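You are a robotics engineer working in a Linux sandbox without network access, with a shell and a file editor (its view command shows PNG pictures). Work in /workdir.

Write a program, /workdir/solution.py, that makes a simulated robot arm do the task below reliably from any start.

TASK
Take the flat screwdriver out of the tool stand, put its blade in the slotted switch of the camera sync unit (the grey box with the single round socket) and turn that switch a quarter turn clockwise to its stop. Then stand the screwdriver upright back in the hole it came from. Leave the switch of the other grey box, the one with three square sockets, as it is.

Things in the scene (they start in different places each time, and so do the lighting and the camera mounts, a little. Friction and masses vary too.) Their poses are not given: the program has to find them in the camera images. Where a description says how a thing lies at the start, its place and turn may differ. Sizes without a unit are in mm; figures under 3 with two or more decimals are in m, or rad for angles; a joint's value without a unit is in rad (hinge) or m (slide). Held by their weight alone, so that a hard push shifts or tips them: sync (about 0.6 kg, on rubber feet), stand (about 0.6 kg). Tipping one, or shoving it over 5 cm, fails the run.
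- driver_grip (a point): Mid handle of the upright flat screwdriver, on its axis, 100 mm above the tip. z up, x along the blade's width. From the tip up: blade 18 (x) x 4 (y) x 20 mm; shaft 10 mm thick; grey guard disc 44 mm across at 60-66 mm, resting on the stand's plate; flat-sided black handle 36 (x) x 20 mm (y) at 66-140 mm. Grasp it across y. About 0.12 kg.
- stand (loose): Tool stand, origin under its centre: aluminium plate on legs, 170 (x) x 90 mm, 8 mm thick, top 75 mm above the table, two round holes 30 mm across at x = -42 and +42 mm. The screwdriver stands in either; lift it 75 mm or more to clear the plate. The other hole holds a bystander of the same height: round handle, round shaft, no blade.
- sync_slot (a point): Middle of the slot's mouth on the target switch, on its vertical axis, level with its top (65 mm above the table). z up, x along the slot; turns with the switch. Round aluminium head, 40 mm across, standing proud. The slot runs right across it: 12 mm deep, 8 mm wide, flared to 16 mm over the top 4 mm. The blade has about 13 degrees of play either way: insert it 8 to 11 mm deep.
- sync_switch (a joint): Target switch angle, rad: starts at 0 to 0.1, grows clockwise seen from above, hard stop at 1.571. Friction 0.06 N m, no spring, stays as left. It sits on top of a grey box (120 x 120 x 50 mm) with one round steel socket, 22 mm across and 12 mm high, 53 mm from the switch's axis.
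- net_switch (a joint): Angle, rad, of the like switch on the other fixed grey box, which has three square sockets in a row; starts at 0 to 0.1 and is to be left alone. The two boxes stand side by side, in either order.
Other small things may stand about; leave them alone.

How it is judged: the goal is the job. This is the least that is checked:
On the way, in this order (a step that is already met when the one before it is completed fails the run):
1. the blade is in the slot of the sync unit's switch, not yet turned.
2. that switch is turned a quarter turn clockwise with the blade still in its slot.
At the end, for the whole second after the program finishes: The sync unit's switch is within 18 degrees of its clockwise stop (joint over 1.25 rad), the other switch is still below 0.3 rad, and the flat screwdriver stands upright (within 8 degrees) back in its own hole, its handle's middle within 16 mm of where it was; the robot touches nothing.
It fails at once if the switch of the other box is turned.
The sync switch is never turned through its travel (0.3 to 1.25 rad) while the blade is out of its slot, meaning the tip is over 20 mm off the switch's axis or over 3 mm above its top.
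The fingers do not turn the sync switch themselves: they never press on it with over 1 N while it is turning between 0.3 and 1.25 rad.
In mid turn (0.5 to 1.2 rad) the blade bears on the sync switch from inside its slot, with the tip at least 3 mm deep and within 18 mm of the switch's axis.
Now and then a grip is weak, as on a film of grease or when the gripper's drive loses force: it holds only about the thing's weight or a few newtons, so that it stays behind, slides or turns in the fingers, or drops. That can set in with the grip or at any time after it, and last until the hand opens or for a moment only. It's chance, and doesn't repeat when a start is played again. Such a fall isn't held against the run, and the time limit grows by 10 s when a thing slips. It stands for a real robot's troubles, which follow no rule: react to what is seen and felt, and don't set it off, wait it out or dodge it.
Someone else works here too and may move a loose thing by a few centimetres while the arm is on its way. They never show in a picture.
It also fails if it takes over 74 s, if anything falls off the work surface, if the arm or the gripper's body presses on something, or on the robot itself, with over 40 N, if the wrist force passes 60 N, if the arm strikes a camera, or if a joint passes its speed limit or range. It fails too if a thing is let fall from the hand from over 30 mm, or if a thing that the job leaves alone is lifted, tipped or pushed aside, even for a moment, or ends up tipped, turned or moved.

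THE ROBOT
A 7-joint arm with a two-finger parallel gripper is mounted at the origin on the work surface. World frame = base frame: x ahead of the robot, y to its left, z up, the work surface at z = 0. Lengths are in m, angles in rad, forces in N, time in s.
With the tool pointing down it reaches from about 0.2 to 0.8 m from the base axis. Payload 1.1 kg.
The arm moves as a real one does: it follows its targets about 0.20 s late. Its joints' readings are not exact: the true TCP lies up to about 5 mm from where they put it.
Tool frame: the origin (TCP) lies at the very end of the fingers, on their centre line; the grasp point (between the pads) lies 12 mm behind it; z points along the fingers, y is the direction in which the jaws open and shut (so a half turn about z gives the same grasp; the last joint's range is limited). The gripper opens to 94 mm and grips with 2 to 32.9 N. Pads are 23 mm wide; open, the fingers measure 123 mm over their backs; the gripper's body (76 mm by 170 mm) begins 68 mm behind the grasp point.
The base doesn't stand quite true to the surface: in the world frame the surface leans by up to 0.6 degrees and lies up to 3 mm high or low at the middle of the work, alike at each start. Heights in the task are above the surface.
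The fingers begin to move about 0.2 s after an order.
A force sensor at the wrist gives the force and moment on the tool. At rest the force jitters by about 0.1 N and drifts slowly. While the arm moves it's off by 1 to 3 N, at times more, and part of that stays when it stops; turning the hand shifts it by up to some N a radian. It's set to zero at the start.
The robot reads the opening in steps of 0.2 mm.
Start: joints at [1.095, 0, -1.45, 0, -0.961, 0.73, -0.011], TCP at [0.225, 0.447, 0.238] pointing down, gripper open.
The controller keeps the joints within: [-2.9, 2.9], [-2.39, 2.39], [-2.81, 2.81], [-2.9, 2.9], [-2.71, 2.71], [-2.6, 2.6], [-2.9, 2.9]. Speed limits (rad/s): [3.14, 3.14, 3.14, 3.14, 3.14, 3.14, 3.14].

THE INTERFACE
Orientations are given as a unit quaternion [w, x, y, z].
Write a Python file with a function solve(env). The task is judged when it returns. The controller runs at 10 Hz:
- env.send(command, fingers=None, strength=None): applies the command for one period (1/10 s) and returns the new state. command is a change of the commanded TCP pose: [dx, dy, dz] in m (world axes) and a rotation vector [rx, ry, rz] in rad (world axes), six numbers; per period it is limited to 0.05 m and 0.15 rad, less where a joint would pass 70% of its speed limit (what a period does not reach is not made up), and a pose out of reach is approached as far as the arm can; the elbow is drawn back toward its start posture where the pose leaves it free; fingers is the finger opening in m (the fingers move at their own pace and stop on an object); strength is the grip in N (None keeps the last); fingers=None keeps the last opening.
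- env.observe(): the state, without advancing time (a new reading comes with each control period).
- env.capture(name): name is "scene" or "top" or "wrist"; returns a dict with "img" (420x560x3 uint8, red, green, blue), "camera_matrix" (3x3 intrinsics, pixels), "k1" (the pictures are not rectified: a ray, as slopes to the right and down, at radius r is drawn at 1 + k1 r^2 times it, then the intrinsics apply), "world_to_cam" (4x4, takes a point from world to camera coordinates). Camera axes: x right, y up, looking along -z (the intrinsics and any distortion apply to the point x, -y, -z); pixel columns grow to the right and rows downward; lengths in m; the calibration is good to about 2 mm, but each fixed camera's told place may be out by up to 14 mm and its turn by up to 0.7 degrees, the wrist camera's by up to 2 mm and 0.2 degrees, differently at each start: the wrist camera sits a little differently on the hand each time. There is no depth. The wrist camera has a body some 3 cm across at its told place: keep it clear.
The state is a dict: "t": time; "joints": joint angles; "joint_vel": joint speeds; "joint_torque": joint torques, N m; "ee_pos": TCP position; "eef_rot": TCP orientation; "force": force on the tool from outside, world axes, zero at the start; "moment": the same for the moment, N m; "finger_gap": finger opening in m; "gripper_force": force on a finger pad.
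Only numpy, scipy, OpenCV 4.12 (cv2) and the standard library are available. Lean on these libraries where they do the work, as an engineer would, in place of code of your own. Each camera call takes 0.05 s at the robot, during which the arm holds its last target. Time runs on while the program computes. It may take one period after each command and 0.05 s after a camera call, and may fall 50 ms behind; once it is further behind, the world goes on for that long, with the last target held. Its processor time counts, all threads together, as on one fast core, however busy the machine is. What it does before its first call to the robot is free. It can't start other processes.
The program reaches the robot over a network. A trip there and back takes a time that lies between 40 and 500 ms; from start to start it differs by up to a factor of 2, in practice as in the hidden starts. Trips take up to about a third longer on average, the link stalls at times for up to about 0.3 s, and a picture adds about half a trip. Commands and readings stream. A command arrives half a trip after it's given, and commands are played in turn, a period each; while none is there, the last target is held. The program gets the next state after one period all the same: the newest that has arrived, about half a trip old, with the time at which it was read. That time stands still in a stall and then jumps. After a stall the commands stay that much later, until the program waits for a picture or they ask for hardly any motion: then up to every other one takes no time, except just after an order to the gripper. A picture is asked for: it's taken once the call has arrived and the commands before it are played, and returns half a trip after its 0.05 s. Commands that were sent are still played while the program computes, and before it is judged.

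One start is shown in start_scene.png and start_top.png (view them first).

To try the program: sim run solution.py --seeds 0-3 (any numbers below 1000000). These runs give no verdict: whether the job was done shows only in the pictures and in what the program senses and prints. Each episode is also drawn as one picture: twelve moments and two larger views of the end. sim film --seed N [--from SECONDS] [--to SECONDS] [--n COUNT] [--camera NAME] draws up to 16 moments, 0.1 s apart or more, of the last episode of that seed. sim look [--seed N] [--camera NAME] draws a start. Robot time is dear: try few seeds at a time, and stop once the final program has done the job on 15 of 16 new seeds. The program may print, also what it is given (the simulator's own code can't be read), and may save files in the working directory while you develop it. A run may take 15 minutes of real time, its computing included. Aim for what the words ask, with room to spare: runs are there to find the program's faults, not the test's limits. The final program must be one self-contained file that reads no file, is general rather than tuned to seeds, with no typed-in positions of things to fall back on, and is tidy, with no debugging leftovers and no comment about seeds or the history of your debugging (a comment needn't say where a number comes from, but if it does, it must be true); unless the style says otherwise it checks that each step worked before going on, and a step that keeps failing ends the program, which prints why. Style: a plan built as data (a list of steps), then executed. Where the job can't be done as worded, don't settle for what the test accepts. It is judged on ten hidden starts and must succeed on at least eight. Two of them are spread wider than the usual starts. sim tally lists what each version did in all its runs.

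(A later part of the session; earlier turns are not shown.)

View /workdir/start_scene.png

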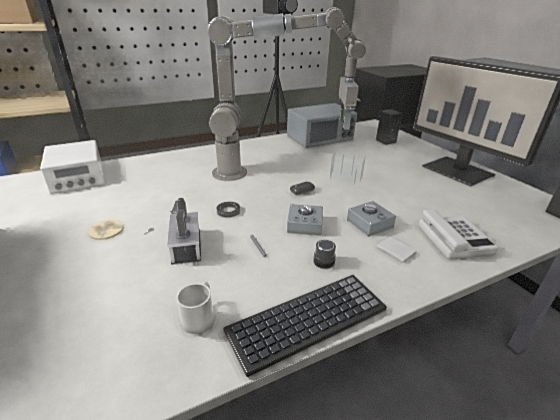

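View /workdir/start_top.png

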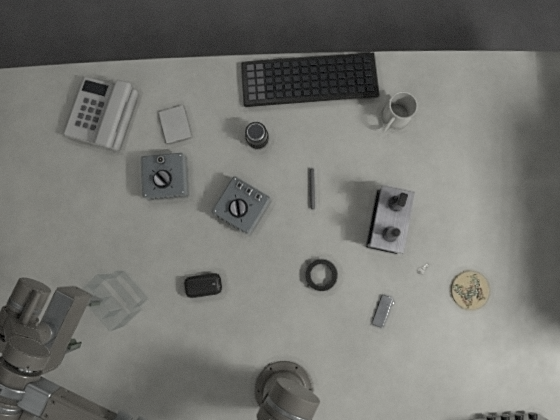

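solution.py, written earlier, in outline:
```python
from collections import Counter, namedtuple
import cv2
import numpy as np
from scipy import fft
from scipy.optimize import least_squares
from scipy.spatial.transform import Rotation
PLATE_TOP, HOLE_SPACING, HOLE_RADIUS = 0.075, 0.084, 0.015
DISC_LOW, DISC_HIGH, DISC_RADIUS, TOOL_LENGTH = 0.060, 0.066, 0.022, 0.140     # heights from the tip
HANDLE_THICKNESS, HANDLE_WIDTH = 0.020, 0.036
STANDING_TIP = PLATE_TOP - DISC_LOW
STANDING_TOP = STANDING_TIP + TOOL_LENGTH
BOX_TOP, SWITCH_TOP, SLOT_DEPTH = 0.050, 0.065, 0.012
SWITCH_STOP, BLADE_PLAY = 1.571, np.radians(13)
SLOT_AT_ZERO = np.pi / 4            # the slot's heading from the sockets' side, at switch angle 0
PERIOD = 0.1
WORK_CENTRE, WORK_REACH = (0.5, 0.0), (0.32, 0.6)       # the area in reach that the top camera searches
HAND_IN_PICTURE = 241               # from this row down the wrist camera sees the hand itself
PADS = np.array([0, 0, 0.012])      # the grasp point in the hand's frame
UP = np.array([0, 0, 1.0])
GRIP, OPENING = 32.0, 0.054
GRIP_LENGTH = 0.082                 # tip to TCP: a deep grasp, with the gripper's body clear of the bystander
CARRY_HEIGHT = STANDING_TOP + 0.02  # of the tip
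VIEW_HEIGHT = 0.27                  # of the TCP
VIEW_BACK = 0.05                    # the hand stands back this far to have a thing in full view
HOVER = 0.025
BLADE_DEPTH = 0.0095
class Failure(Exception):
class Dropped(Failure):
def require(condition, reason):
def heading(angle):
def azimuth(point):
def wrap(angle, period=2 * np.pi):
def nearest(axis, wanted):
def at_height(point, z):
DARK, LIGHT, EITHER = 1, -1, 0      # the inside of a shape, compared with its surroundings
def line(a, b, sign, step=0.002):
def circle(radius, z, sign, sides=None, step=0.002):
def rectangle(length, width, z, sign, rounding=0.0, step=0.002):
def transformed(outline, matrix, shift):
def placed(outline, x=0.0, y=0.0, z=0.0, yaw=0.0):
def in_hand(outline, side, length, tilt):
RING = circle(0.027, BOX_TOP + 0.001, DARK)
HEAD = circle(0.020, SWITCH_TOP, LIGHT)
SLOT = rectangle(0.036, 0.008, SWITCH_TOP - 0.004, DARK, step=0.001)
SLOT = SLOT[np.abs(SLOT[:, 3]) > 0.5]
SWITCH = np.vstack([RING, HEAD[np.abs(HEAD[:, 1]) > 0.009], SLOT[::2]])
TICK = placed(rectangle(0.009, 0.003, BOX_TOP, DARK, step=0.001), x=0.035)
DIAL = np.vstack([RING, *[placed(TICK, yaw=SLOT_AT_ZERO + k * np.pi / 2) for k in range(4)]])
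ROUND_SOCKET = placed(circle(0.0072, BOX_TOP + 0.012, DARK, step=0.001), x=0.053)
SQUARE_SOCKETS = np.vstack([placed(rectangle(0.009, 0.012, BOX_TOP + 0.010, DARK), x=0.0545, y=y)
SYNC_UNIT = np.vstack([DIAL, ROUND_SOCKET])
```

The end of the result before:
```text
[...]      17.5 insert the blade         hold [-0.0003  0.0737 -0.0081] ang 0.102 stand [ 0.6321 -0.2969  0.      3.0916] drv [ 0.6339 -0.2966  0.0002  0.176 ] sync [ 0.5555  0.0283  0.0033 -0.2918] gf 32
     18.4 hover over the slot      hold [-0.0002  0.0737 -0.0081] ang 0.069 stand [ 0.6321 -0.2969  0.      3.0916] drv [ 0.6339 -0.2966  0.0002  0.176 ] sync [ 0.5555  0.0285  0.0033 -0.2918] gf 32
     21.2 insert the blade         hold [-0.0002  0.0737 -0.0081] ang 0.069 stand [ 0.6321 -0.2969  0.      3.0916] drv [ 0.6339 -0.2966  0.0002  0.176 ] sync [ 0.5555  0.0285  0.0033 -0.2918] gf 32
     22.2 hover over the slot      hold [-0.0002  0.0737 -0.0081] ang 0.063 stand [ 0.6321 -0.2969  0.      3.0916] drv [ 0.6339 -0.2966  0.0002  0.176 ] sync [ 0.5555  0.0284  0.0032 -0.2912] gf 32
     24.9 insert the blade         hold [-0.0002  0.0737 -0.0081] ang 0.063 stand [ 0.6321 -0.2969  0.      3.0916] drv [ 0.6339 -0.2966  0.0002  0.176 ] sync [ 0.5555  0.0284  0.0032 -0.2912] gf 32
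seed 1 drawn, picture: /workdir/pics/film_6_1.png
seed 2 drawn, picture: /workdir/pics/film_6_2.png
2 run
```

```bash
cd /workdir/dev; cat > show.py <<'E'
import sys,pickle; sys.path.insert(0,'/workdir')
from solution import *
np.set_printoptions(precision=4,suppress=True,linewidth=200)
def load(f):
    log,shots,lines=pickle.load(open(f if '/' in f else f'/workdir/dev/runs/{f}.pkl','rb'))
    _,_,c,s,_=shots[0]; T=np.eye(4); T[:3,:3]=Rotation.from_quat(s['eef_rot'],scalar_first=True).as_matrix()@np.diag([-1,1,-1]); T[:3,3]=s['ee_pos']
    return log,shots,c['world_to_cam']@T
def tile(ims,n,f='m.png'):
    ims=list(ims); ims+=[ims[0]*0]*(-len(ims)%n)
    cv2.imwrite(f,np.vstack([np.hstack(ims[i:i+n]) for i in range(0,len(ims),n)]))
def draw(v,c,o,k=3,col=(0,0,255),im=None):
    if im is None: im=cv2.resize(c['img'][...,::-1],None,fx=k,fy=k,interpolation=cv2.INTER_CUBIC)
    for p in v.project(o[:,:3]): cv2.circle(im,tuple(np.round((p+.5)*k-.5).astype(int).tolist()),1,col,-1)
    return im
def label(im,t): im=im.copy(); cv2.putText(im,t,(5,18),0,.55,(0,255,255),2); return im
def trace(log,a,b):
    for n,p,y,s in log:
        if a<=s['t']<=b:
            my=(Rotation.from_quat(s['eef_rot'],scalar_first=True)*Rotation.from_rotvec([0,np.pi,0])).as_euler('ZYX')[0]
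            print(f"{s['t']:.2f} {n[:8]} z{p[2]:.4f} e{((s['ee_pos']-p)*1000).round(1)} y{y:.3f} {my-y:.3f} F{s['force'].round(1)} M{s['moment'].round(3)} {s['finger_gap']*1000:.1f} {s['gripper_force']:.1f}")
if __name__=='__main__':
    log,shots,H=load(sys.argv[1])
    if len(sys.argv)>2: trace(log,float(sys.argv[2]),float(sys.argv[3]))
    else: tile([label(c['img'][:300 if n=='wrist' else 420,:,::-1][-300:],f"{s['t']:.1f} {st}") for st,n,c,s,j in shots[1:]],4)
E
python3 show.py 218597897 17 27; python3 - <<'E'
from show import *
ims=[]
for f in ('218582683','218597897'):
  log,shots,H=load(f)
  for st,n,c,s,j in shots:
    if s['gripper_force']>5 and len(ims)%5<5:
        v=View(dict(c,world_to_cam=H),251)
        ims.append(draw(v,c,in_hand(HELD,.0012,.082,0),4)[680:1060,920:1480])
tile(ims,4,'m2.png')
log,shots,H=load('218597897')
tile([c['img'][...,::-1] for st,n,c,s,j in shots[2:5]],3)
E
```

View /workdir/dev/m2.png

View /workdir/dev/m.png

```text
17.22 insert t z0.1709 e[-0.1  0.2  4.7] y1.022 0.003 F[-0.4  0.1 -1.5] M[ 0.003  0.    -0.001] 19.8 31.9
17.32 insert t z0.1628 e[ 0.  -0.1 12.6] y1.015 0.010 F[-0.4 -0.  -1.6] M[-0.009  0.007 -0.   ] 19.8 31.9
17.42 insert t z0.1587 e[ 0.4 -0.1 16.5] y1.012 0.013 F[-0.5 -0.1 -1.6] M[-0.006  0.006 -0.01 ] 19.8 31.9
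17.52 insert t z0.1587 e[ 2.1  0.7 15. ] y1.012 0.009 F[ 0.2  0.  -0.8] M[-0.    -0.014 -0.003] 19.8 31.9
17.62 insert t z0.1587 e[1.6 0.5 9. ] y1.012 0.005 F[-0.7  0.2 -1.4] M[ 0.001  0.004 -0.   ] 19.8 31.9
17.73 insert t z0.1587 e[0.5 0.  3.4] y1.012 0.001 F[ 0.3  0.7 -1.8] M[-0.043 -0.006 -0.009] 19.8 31.9
17.82 insert t z0.1587 e[0.1 0.6 1.4] y1.012 0.001 F[-0.1  0.4 -1.4] M[-0.007  0.009 -0.006] 19.8 31.9
17.93 insert t z0.1587 e[0.2 0.9 1.2] y1.012 0.001 F[-0.1  0.2 -1.2] M[-0.007  0.011 -0.005] 19.8 31.9
18.02 insert t z0.1562 e[0.2 0.9 3.5] y1.012 0.001 F[-0.2  0.2 -1.3] M[-0.001  0.004 -0.002] 19.8 31.9
18.12 insert t z0.1537 e[0.2 0.9 6. ] y1.012 0.001 F[-0.2  0.1 -1.2] M[-0.006 -0.001 -0.009] 19.8 31.9
18.23 insert t z0.1512 e[0.2 0.9 8.1] y1.012 0.001 F[-0.4 -0.2 -0.9] M[-0.009  0.004 -0.002] 19.8 31.9
18.32 insert t z0.1503 e[0.1 0.9 7.7] y1.012 0.001 F[-0.1 -0.1 -0.8] M[-0.014  0.012 -0.008] 19.8 31.9
18.43 insert t z0.1490 e[0.1 0.9 6.4] y1.012 0.001 F[-0.4  0.  -1.2] M[ 0.     0.01  -0.002] 19.8 31.9
18.52 insert t z0.1465 e[-0.1  0.8  6.5] y1.012 0.000 F[-0.5  0.1 -1.2] M[-0.006  0.003  0.004] 19.8 31.9
18.62 insert t z0.1440 e[-0.1  0.8  7.4] y1.012 0.000 F[-0.1  0.1 -1.5] M[ 0.001  0.002 -0.001] 19.8 31.9
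18.73 insert t z0.1424 e[0.1 0.9 7.6] y1.012 0.000 F[-0.  -0.7 -1.3] M[-0.01  -0.002  0.008] 19.8 31.9
18.82 insert t z0.1410 e[0.1 0.9 7.2] y1.012 0.000 F[-0.2 -0.4 -1.5] M[-0.004 -0.001 -0.   ] 19.8 31.9
18.93 insert t z0.1392 e[-0.   0.8  6.5] y1.012 0.000 F[-0.2 -0.3 -1.2] M[-0.015  0.002  0.007] 19.8 31.9
19.02 insert t z0.1367 e[-0.1  0.8  7.1] y1.012 0.000 F[-0.4 -0.3 -1.3] M[-0.012  0.001  0.008] 19.8 31.9
19.12 insert t z0.1348 e[0.  0.8 7.4] y1.012 0.000 F[-0.4 -0.7 -1.8] M[-0.011  0.009 -0.   ] 19.8 31.9
19.22 insert t z0.1332 e[0.1 0.9 7.4] y1.012 0.000 F[-0.1 -0.3 -1.1] M[-0.005 -0.006 -0.001] 19.8 31.9
19.32 insert t z0.1316 e[0.  0.8 6.7] y1.012 0.000 F[ 0.  -0.5 -1.5] M[-0.005 -0.003 -0.001] 19.8 31.9
19.43 insert t z0.1297 e[-0.   0.8  6.5] y1.012 0.000 F[ 0.2 -0.3 -1.4] M[ 0.002  0.011 -0.003] 19.8 31.9
19.52 insert t z0.1297 e[0.4 1.  6. ] y1.012 0.000 F[-0.9 -1.1  3.5] M[-0.094  0.184  0.008] 19.8 31.9
19.62 insert t z0.1356 e[ 0.9  1.3 -0.1] y1.012 0.000 F[-2.1 -1.1 10.8] M[-0.2    0.484  0.01 ] 19.8 31.9
19.73 insert t z0.1369 e[ 1.5  1.6 -1.4] y1.012 0.000 F[-2.5 -1.2 13.1] M[-0.259  0.526  0.   ] 19.8 31.9
19.82 insert t z0.1381 e[ 1.6  1.6 -2.7] y1.012 0.000 F[-2.4 -1.3 13. ] M[-0.253  0.519 -0.002] 19.8 31.9
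19.93 insert t z0.1381 e[ 1.6  1.6 -2.7] y1.012 0.000 F[-2.3 -1.2 12.7] M[-0.253  0.518 -0.006] 19.8 31.9
20.02 insert t z0.1381 e[ 1.4  1.5 -2.7] y1.012 0.000 F[-0.5 -0.5 11.7] M[-0.087  0.014 -0.003] 19.8 31.9
20.12 insert t z0.1381 e[ 1.4  1.5 -2.7] y1.012 0.000 F[ 0.3 -0.2 11.4] M[-0.004 -0.226  0.004] 19.8 31.9
20.23 insert t z0.1381 e[ 1.3  1.5 -2.6] y1.012 0.000 F[ 0.7 -0.2  8.5] M[ 0.017 -0.3    0.003] 19.8 32.0
20.32 insert t z0.1381 e[ 1.3  1.5 -2.6] y1.012 0.000 F[ 0.7 -0.2  8.4] M[ 0.021 -0.329 -0.001] 19.8 32.0
20.42 insert t z0.1381 e[ 1.3  1.4 -2.6] y1.012 0.000 F[ 0.9 -0.2  8.3] M[ 0.019 -0.329  0.015] 19.8 32.0
20.52 insert t z0.1381 e[ 1.3  1.5 -2.6] y1.012 0.000 F[ 0.8 -0.2  8.3] M[ 0.025 -0.337 -0.004] 19.8 32.0
20.62 insert t z0.1381 e[ 1.3  1.4 -2.6] y1.012 0.000 F[ 0.8 -0.3  8.1] M[ 0.02  -0.329 -0.002] 19.8 32.0
20.73 insert t z0.1381 e[ 1.3  1.4 -2.6] y1.012 0.000 F[ 0.7 -0.3  8.3] M[ 0.018 -0.335  0.008] 19.8 32.0
20.82 insert t z0.1381 e[ 1.3  1.4 -2.6] y1.012 0.000 F[ 0.8 -0.2  8.3] M[ 0.021 -0.332 -0.005] 19.8 32.0
20.92 turn the z0.1381 e[ 1.3  1.5 -2.6] y1.007 0.005 F[ 0.7 -0.2  8.2] M[ 0.015 -0.336  0.008] 19.8 32.0
21.02 turn the z0.1381 e[ 1.3  1.5 -2.6] y0.993 0.020 F[ 0.8 -0.3  8.3] M[ 0.016 -0.333 -0.   ] 19.8 32.0
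21.12 turn the z0.1381 e[ 1.4  1.5 -2.6] y0.969 0.042 F[ 0.8 -0.2  8.3] M[ 0.021 -0.332 -0.002] 19.8 32.0
21.23 turn the z0.1381 e[ 1.4  1.5 -2.6] y0.936 0.070 F[ 0.5 -0.4  8. ] M[ 0.017 -0.26   0.002] 19.8 31.9
21.32 turn the z0.1381 e[ 1.4  1.6 -2.6] y0.895 0.098 F[ 0.2 -0.1  8.7] M[ 0.01  -0.132  0.001] 19.8 31.9
21.42 turn the z0.1381 e[ 1.4  1.6 -2.6] y0.845 0.129 F[-0.  -0.   9.3] M[-0.004 -0.061  0.012] 19.8 31.9
21.52 turn the z0.1381 e[ 1.4  1.6 -2.6] y0.788 0.157 F[-0.6 -0.   8.8] M[-0.029 -0.05   0.007] 19.8 31.9
21.62 turn the z0.1381 e[ 1.5  1.7 -2.6] y0.724 0.180 F[-0.8 -1.   8.7] M[-0.023 -0.036  0.006] 19.8 31.9
21.73 turn the z0.1381 e[ 1.5  1.7 -2.6] y0.653 0.204 F[-0.6 -1.1 10.1] M[-0.006 -0.028  0.002] 19.8 31.9
21.82 turn the z0.1381 e[ 1.5  1.8 -2.6] y0.577 0.225 F[-1.9  0.5 10.5] M[0.224 0.262 0.026] 19.8 31.9
21.93 turn the z0.1381 e[ 1.6  1.9 -2.6] y0.497 0.245 F[-3.6  0.6  9.3] M[0.434 0.504 0.06 ] 19.8 31.9
22.02 turn the z0.1381 e[ 1.7  1.9 -2.6] y0.413 0.260 F[-2.7  0.3  9.2] M[0.263 0.297 0.07 ] 19.8 31.9
22.12 turn the z0.1381 e[ 1.9  1.9 -2.6] y0.327 0.273 F[-1.7 -0.3  8.4] M[0.066 0.094 0.085] 19.8 31.9
22.23 turn the z0.1381 e[ 2.   1.9 -2.6] y0.239 0.283 F[-0.9 -1.5  9. ] M[-0.169 -0.115  0.079] 19.8 31.9
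22.32 turn the z0.1381 e[ 2.2  1.8 -2.6] y0.150 0.289 F[-1.7 -1.2  8.6] M[-0.095 -0.151  0.085] 19.8 31.9
22.43 turn the z0.1381 e[ 2.4  1.7 -2.6] y0.063 0.292 F[-1.7 -1.7  8.5] M[-0.128 -0.213  0.082] 19.8 31.9
22.52 turn the z0.1381 e[ 2.6  1.5 -2.6] y-0.024 0.291 F[-2.4 -1.6  9.1] M[-0.159 -0.251  0.09 ] 19.8 31.9
22.62 turn the z0.1381 e[ 2.8  1.4 -2.6] y-0.108 0.287 F[-3.  -1.6  9. ] M[-0.203 -0.289  0.086] 19.8 32.0
22.73 turn the z0.1381 e[ 2.9  1.2 -2.6] y-0.188 0.280 F[-2.4 -2.5  8.9] M[-0.279 -0.295  0.096] 19.8 32.0
22.82 turn the z0.1381 e[ 3.1  1.1 -2.6] y-0.264 0.269 F[-2.9 -1.6  9.1] M[-0.349 -0.276  0.112] 19.8 32.0
22.93 turn the z0.1381 e[ 3.2  0.9 -2.6] y-0.334 0.256 F[-3.5 -1.2  9.2] M[-0.427 -0.246  0.108] 19.8 32.0
23.02 turn the z0.1381 e[ 3.3  0.7 -2.6] y-0.398 0.239 F[-4.1 -1.6  8.7] M[-0.516 -0.19   0.113] 19.8 32.0
23.12 turn the z0.1381 e[ 3.3  0.5 -2.6] y-0.456 0.219 F[-4.6 -1.7  8. ] M[-0.514 -0.284  0.128] 19.8 32.0
23.22 turn the z0.1381 e[ 3.4  0.4 -2.6] y-0.505 0.203 F[-3.4 -2.   9.4] M[-0.604 -0.222  0.129] 19.8 32.0
23.32 turn the z0.1381 e[ 3.4  0.2 -2.6] y-0.547 0.173 F[-5.7 -1.6  9.9] M[-0.645 -0.214  0.138] 19.8 32.0
23.43 turn the z0.1381 e[ 3.4  0.1 -2.6] y-0.579 0.146 F[-4.8 -1.2  9.8] M[-0.683 -0.218  0.126] 19.8 32.0
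23.52 turn the z0.1381 e[ 3.5  0.  -2.6] y-0.603 0.118 F[-5.3 -1.7  9.7] M[-0.746 -0.14   0.14 ] 19.8 32.0
23.62 turn the z0.1381 e[ 3.4 -0.1 -2.6] y-0.617 0.088 F[-5.4 -2.  10.6] M[-0.739 -0.221  0.134] 19.8 32.0
23.73 turn the z0.1381 e[ 3.4 -0.1 -2.6] y-0.622 0.058 F[-6.2 -1.7 10.4] M[-0.777 -0.145  0.135] 19.8 32.0
23.82 turn the z0.1381 e[ 3.4 -0.2 -2.6] y-0.622 0.033 F[-5.6 -2.2 10.9] M[-0.811 -0.116  0.134] 19.8 32.0
23.92 turn the z0.1381 e[ 3.4 -0.2 -2.6] y-0.622 0.015 F[-5.7 -1.7 10.8] M[-0.785 -0.188  0.136] 19.8 32.0
24.02 turn the z0.1381 e[ 3.4 -0.2 -2.6] y-0.622 0.005 F[-5.4 -1.  10.9] M[-0.789 -0.196  0.128] 19.8 32.0
24.12 turn the z0.1381 e[ 3.4 -0.3 -2.6] y-0.622 0.001 F[-5.6 -1.5 11. ] M[-0.787 -0.184  0.134] 19.8 32.0
24.23 turn the z0.1381 e[ 3.4 -0.3 -2.6] y-0.622 -0.000 F[-5.7 -1.2 11.1] M[-0.793 -0.187  0.137] 19.8 32.0
24.32 turn the z0.1381 e[ 3.4 -0.3 -2.6] y-0.622 -0.001 F[-5.7 -1.2 11.1] M[-0.792 -0.176  0.13 ] 19.8 32.0
24.43 turn the z0.1381 e[ 3.4 -0.3 -2.6] y-0.622 -0.001 F[-5.7 -1.3 10.9] M[-0.792 -0.19   0.134] 19.8 32.0
24.52 turn the z0.1381 e[ 3.4 -0.3 -2.6] y-0.622 -0.001 F[-5.7 -1.2 10.9] M[-0.79  -0.185  0.141] 19.8 32.0
24.62 turn the z0.1381 e[ 3.4 -0.3 -2.6] y-0.637 0.014 F[-5.8 -1.1 10.9] M[-0.779 -0.184  0.139] 19.8 32.0
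24.73 turn the z0.1381 e[ 3.4 -0.3 -2.6] y-0.652 0.029 F[-5.7 -1.2 11.1] M[-0.795 -0.181  0.127] 19.8 32.0
24.82 turn the z0.1381 e[ 3.4 -0.3 -2.6] y-0.667 0.040 F[-5.8 -1.2 10.9] M[-0.807 -0.192  0.137] 19.8 32.0
24.93 turn the z0.1381 e[ 3.4 -0.3 -2.6] y-0.682 0.046 F[-5.6 -1.4 11. ] M[-0.839 -0.16   0.146] 19.8 32.0
25.02 turn the z0.1381 e[ 3.4 -0.3 -2.6] y-0.697 0.047 F[-5.4 -1.6 11.2] M[-0.881 -0.147  0.139] 19.8 32.0
25.12 turn the z0.1381 e[ 3.4 -0.3 -2.6] y-0.709 0.046 F[-5.4 -1.4 11.4] M[-0.896 -0.121  0.139] 19.8 32.0
25.22 turn the z0.1381 e[ 3.4 -0.4 -2.6] y-0.724 0.047 F[-5.6 -1.2 11.8] M[-0.911 -0.139  0.134] 19.8 32.0
25.32 turn the z0.1381 e[ 3.4 -0.4 -2.7] y-0.737 0.045 F[-5.3 -1.4 12. ] M[-0.901 -0.222  0.144] 19.8 32.0
25.43 turn the z0.1381 e[ 3.4 -0.4 -2.7] y-0.752 0.046 F[-6.  -1.5 11.9] M[-0.952 -0.197  0.148] 19.8 32.0
25.52 turn the z0.1381 e[ 3.4 -0.5 -2.7] y-0.766 0.046 F[-5.7 -1.7 11.4] M[-0.978 -0.174  0.146] 19.8 32.0
25.62 turn the z0.1381 e[ 3.4 -0.5 -2.7] y-0.780 0.046 F[-5.6 -1.9 11.6] M[-1.011 -0.153  0.142] 19.8 32.0
25.73 turn the z0.1381 e[ 3.4 -0.5 -2.7] y-0.794 0.046 F[-5.6 -2.  11.8] M[-1.056 -0.12   0.147] 19.8 32.0
25.82 turn the z0.1381 e[ 3.4 -0.5 -2.7] y-0.808 0.046 F[-6.  -1.6 12.2] M[-1.056 -0.096  0.171] 19.8 32.0
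25.92 turn the z0.1381 e[ 3.4 -0.6 -2.7] y-0.823 0.047 F[-5.8 -1.2 12.1] M[-0.965 -0.157  0.208] 19.8 32.0
26.02 turn the z0.1381 e[ 3.3 -0.6 -2.7] y-0.835 0.046 F[-6.  -1.6 12.5] M[-0.981 -0.097  0.245] 19.8 32.0
26.12 turn the z0.1381 e[ 3.3 -0.6 -2.7] y-0.817 0.013 F[-6.4 -1.5 12. ] M[-1.001 -0.049  0.287] 19.8 32.0
26.23 turn the z0.1381 e[ 3.3 -0.5 -2.7] y-0.767 -0.050 F[-6.3 -1.2 12.3] M[-1.02   0.002  0.325] 19.8 32.0
26.32 turn the z0.1381 e[ 3.2 -0.5 -2.7] y-0.699 -0.124 F[-6.4 -1.4 12.5] M[-1.013  0.011  0.339] 19.8 32.0
26.43 turn the z0.1381 e[ 3.1 -0.4 -2.7] y-0.630 -0.181 F[-6.7 -1.6 12.4] M[-0.974  0.019  0.241] 19.8 32.0
26.52 turn the z0.1381 e[ 3.1 -0.3 -2.7] y-0.580 -0.193 F[-7.  -1.4 12.4] M[-0.802  0.103  0.149] 19.8 32.0
26.62 turn the z0.1381 e[ 3.  -0.3 -2.7] y-0.562 -0.156 F[-7.3  0.1 11.7] M[-0.47   0.173  0.077] 19.8 32.0
26.73 turn the z0.1381 e[ 3.1 -0.1 -2.7] y-0.562 -0.097 F[-7.   1.6 11.7] M[0.009 0.034 0.063] 19.8 31.9
26.82 turn the z0.1381 e[ 3.1 -0.1 -2.7] y-0.562 -0.050 F[-7.   1.8 11.9] M[0.072 0.016 0.063] 19.8 31.9
26.93 turn the z0.1381 e[ 3.1 -0.1 -2.7] y-0.562 -0.023 F[-6.2  1.8 12. ] M[0.072 0.01  0.068] 19.8 31.9
```

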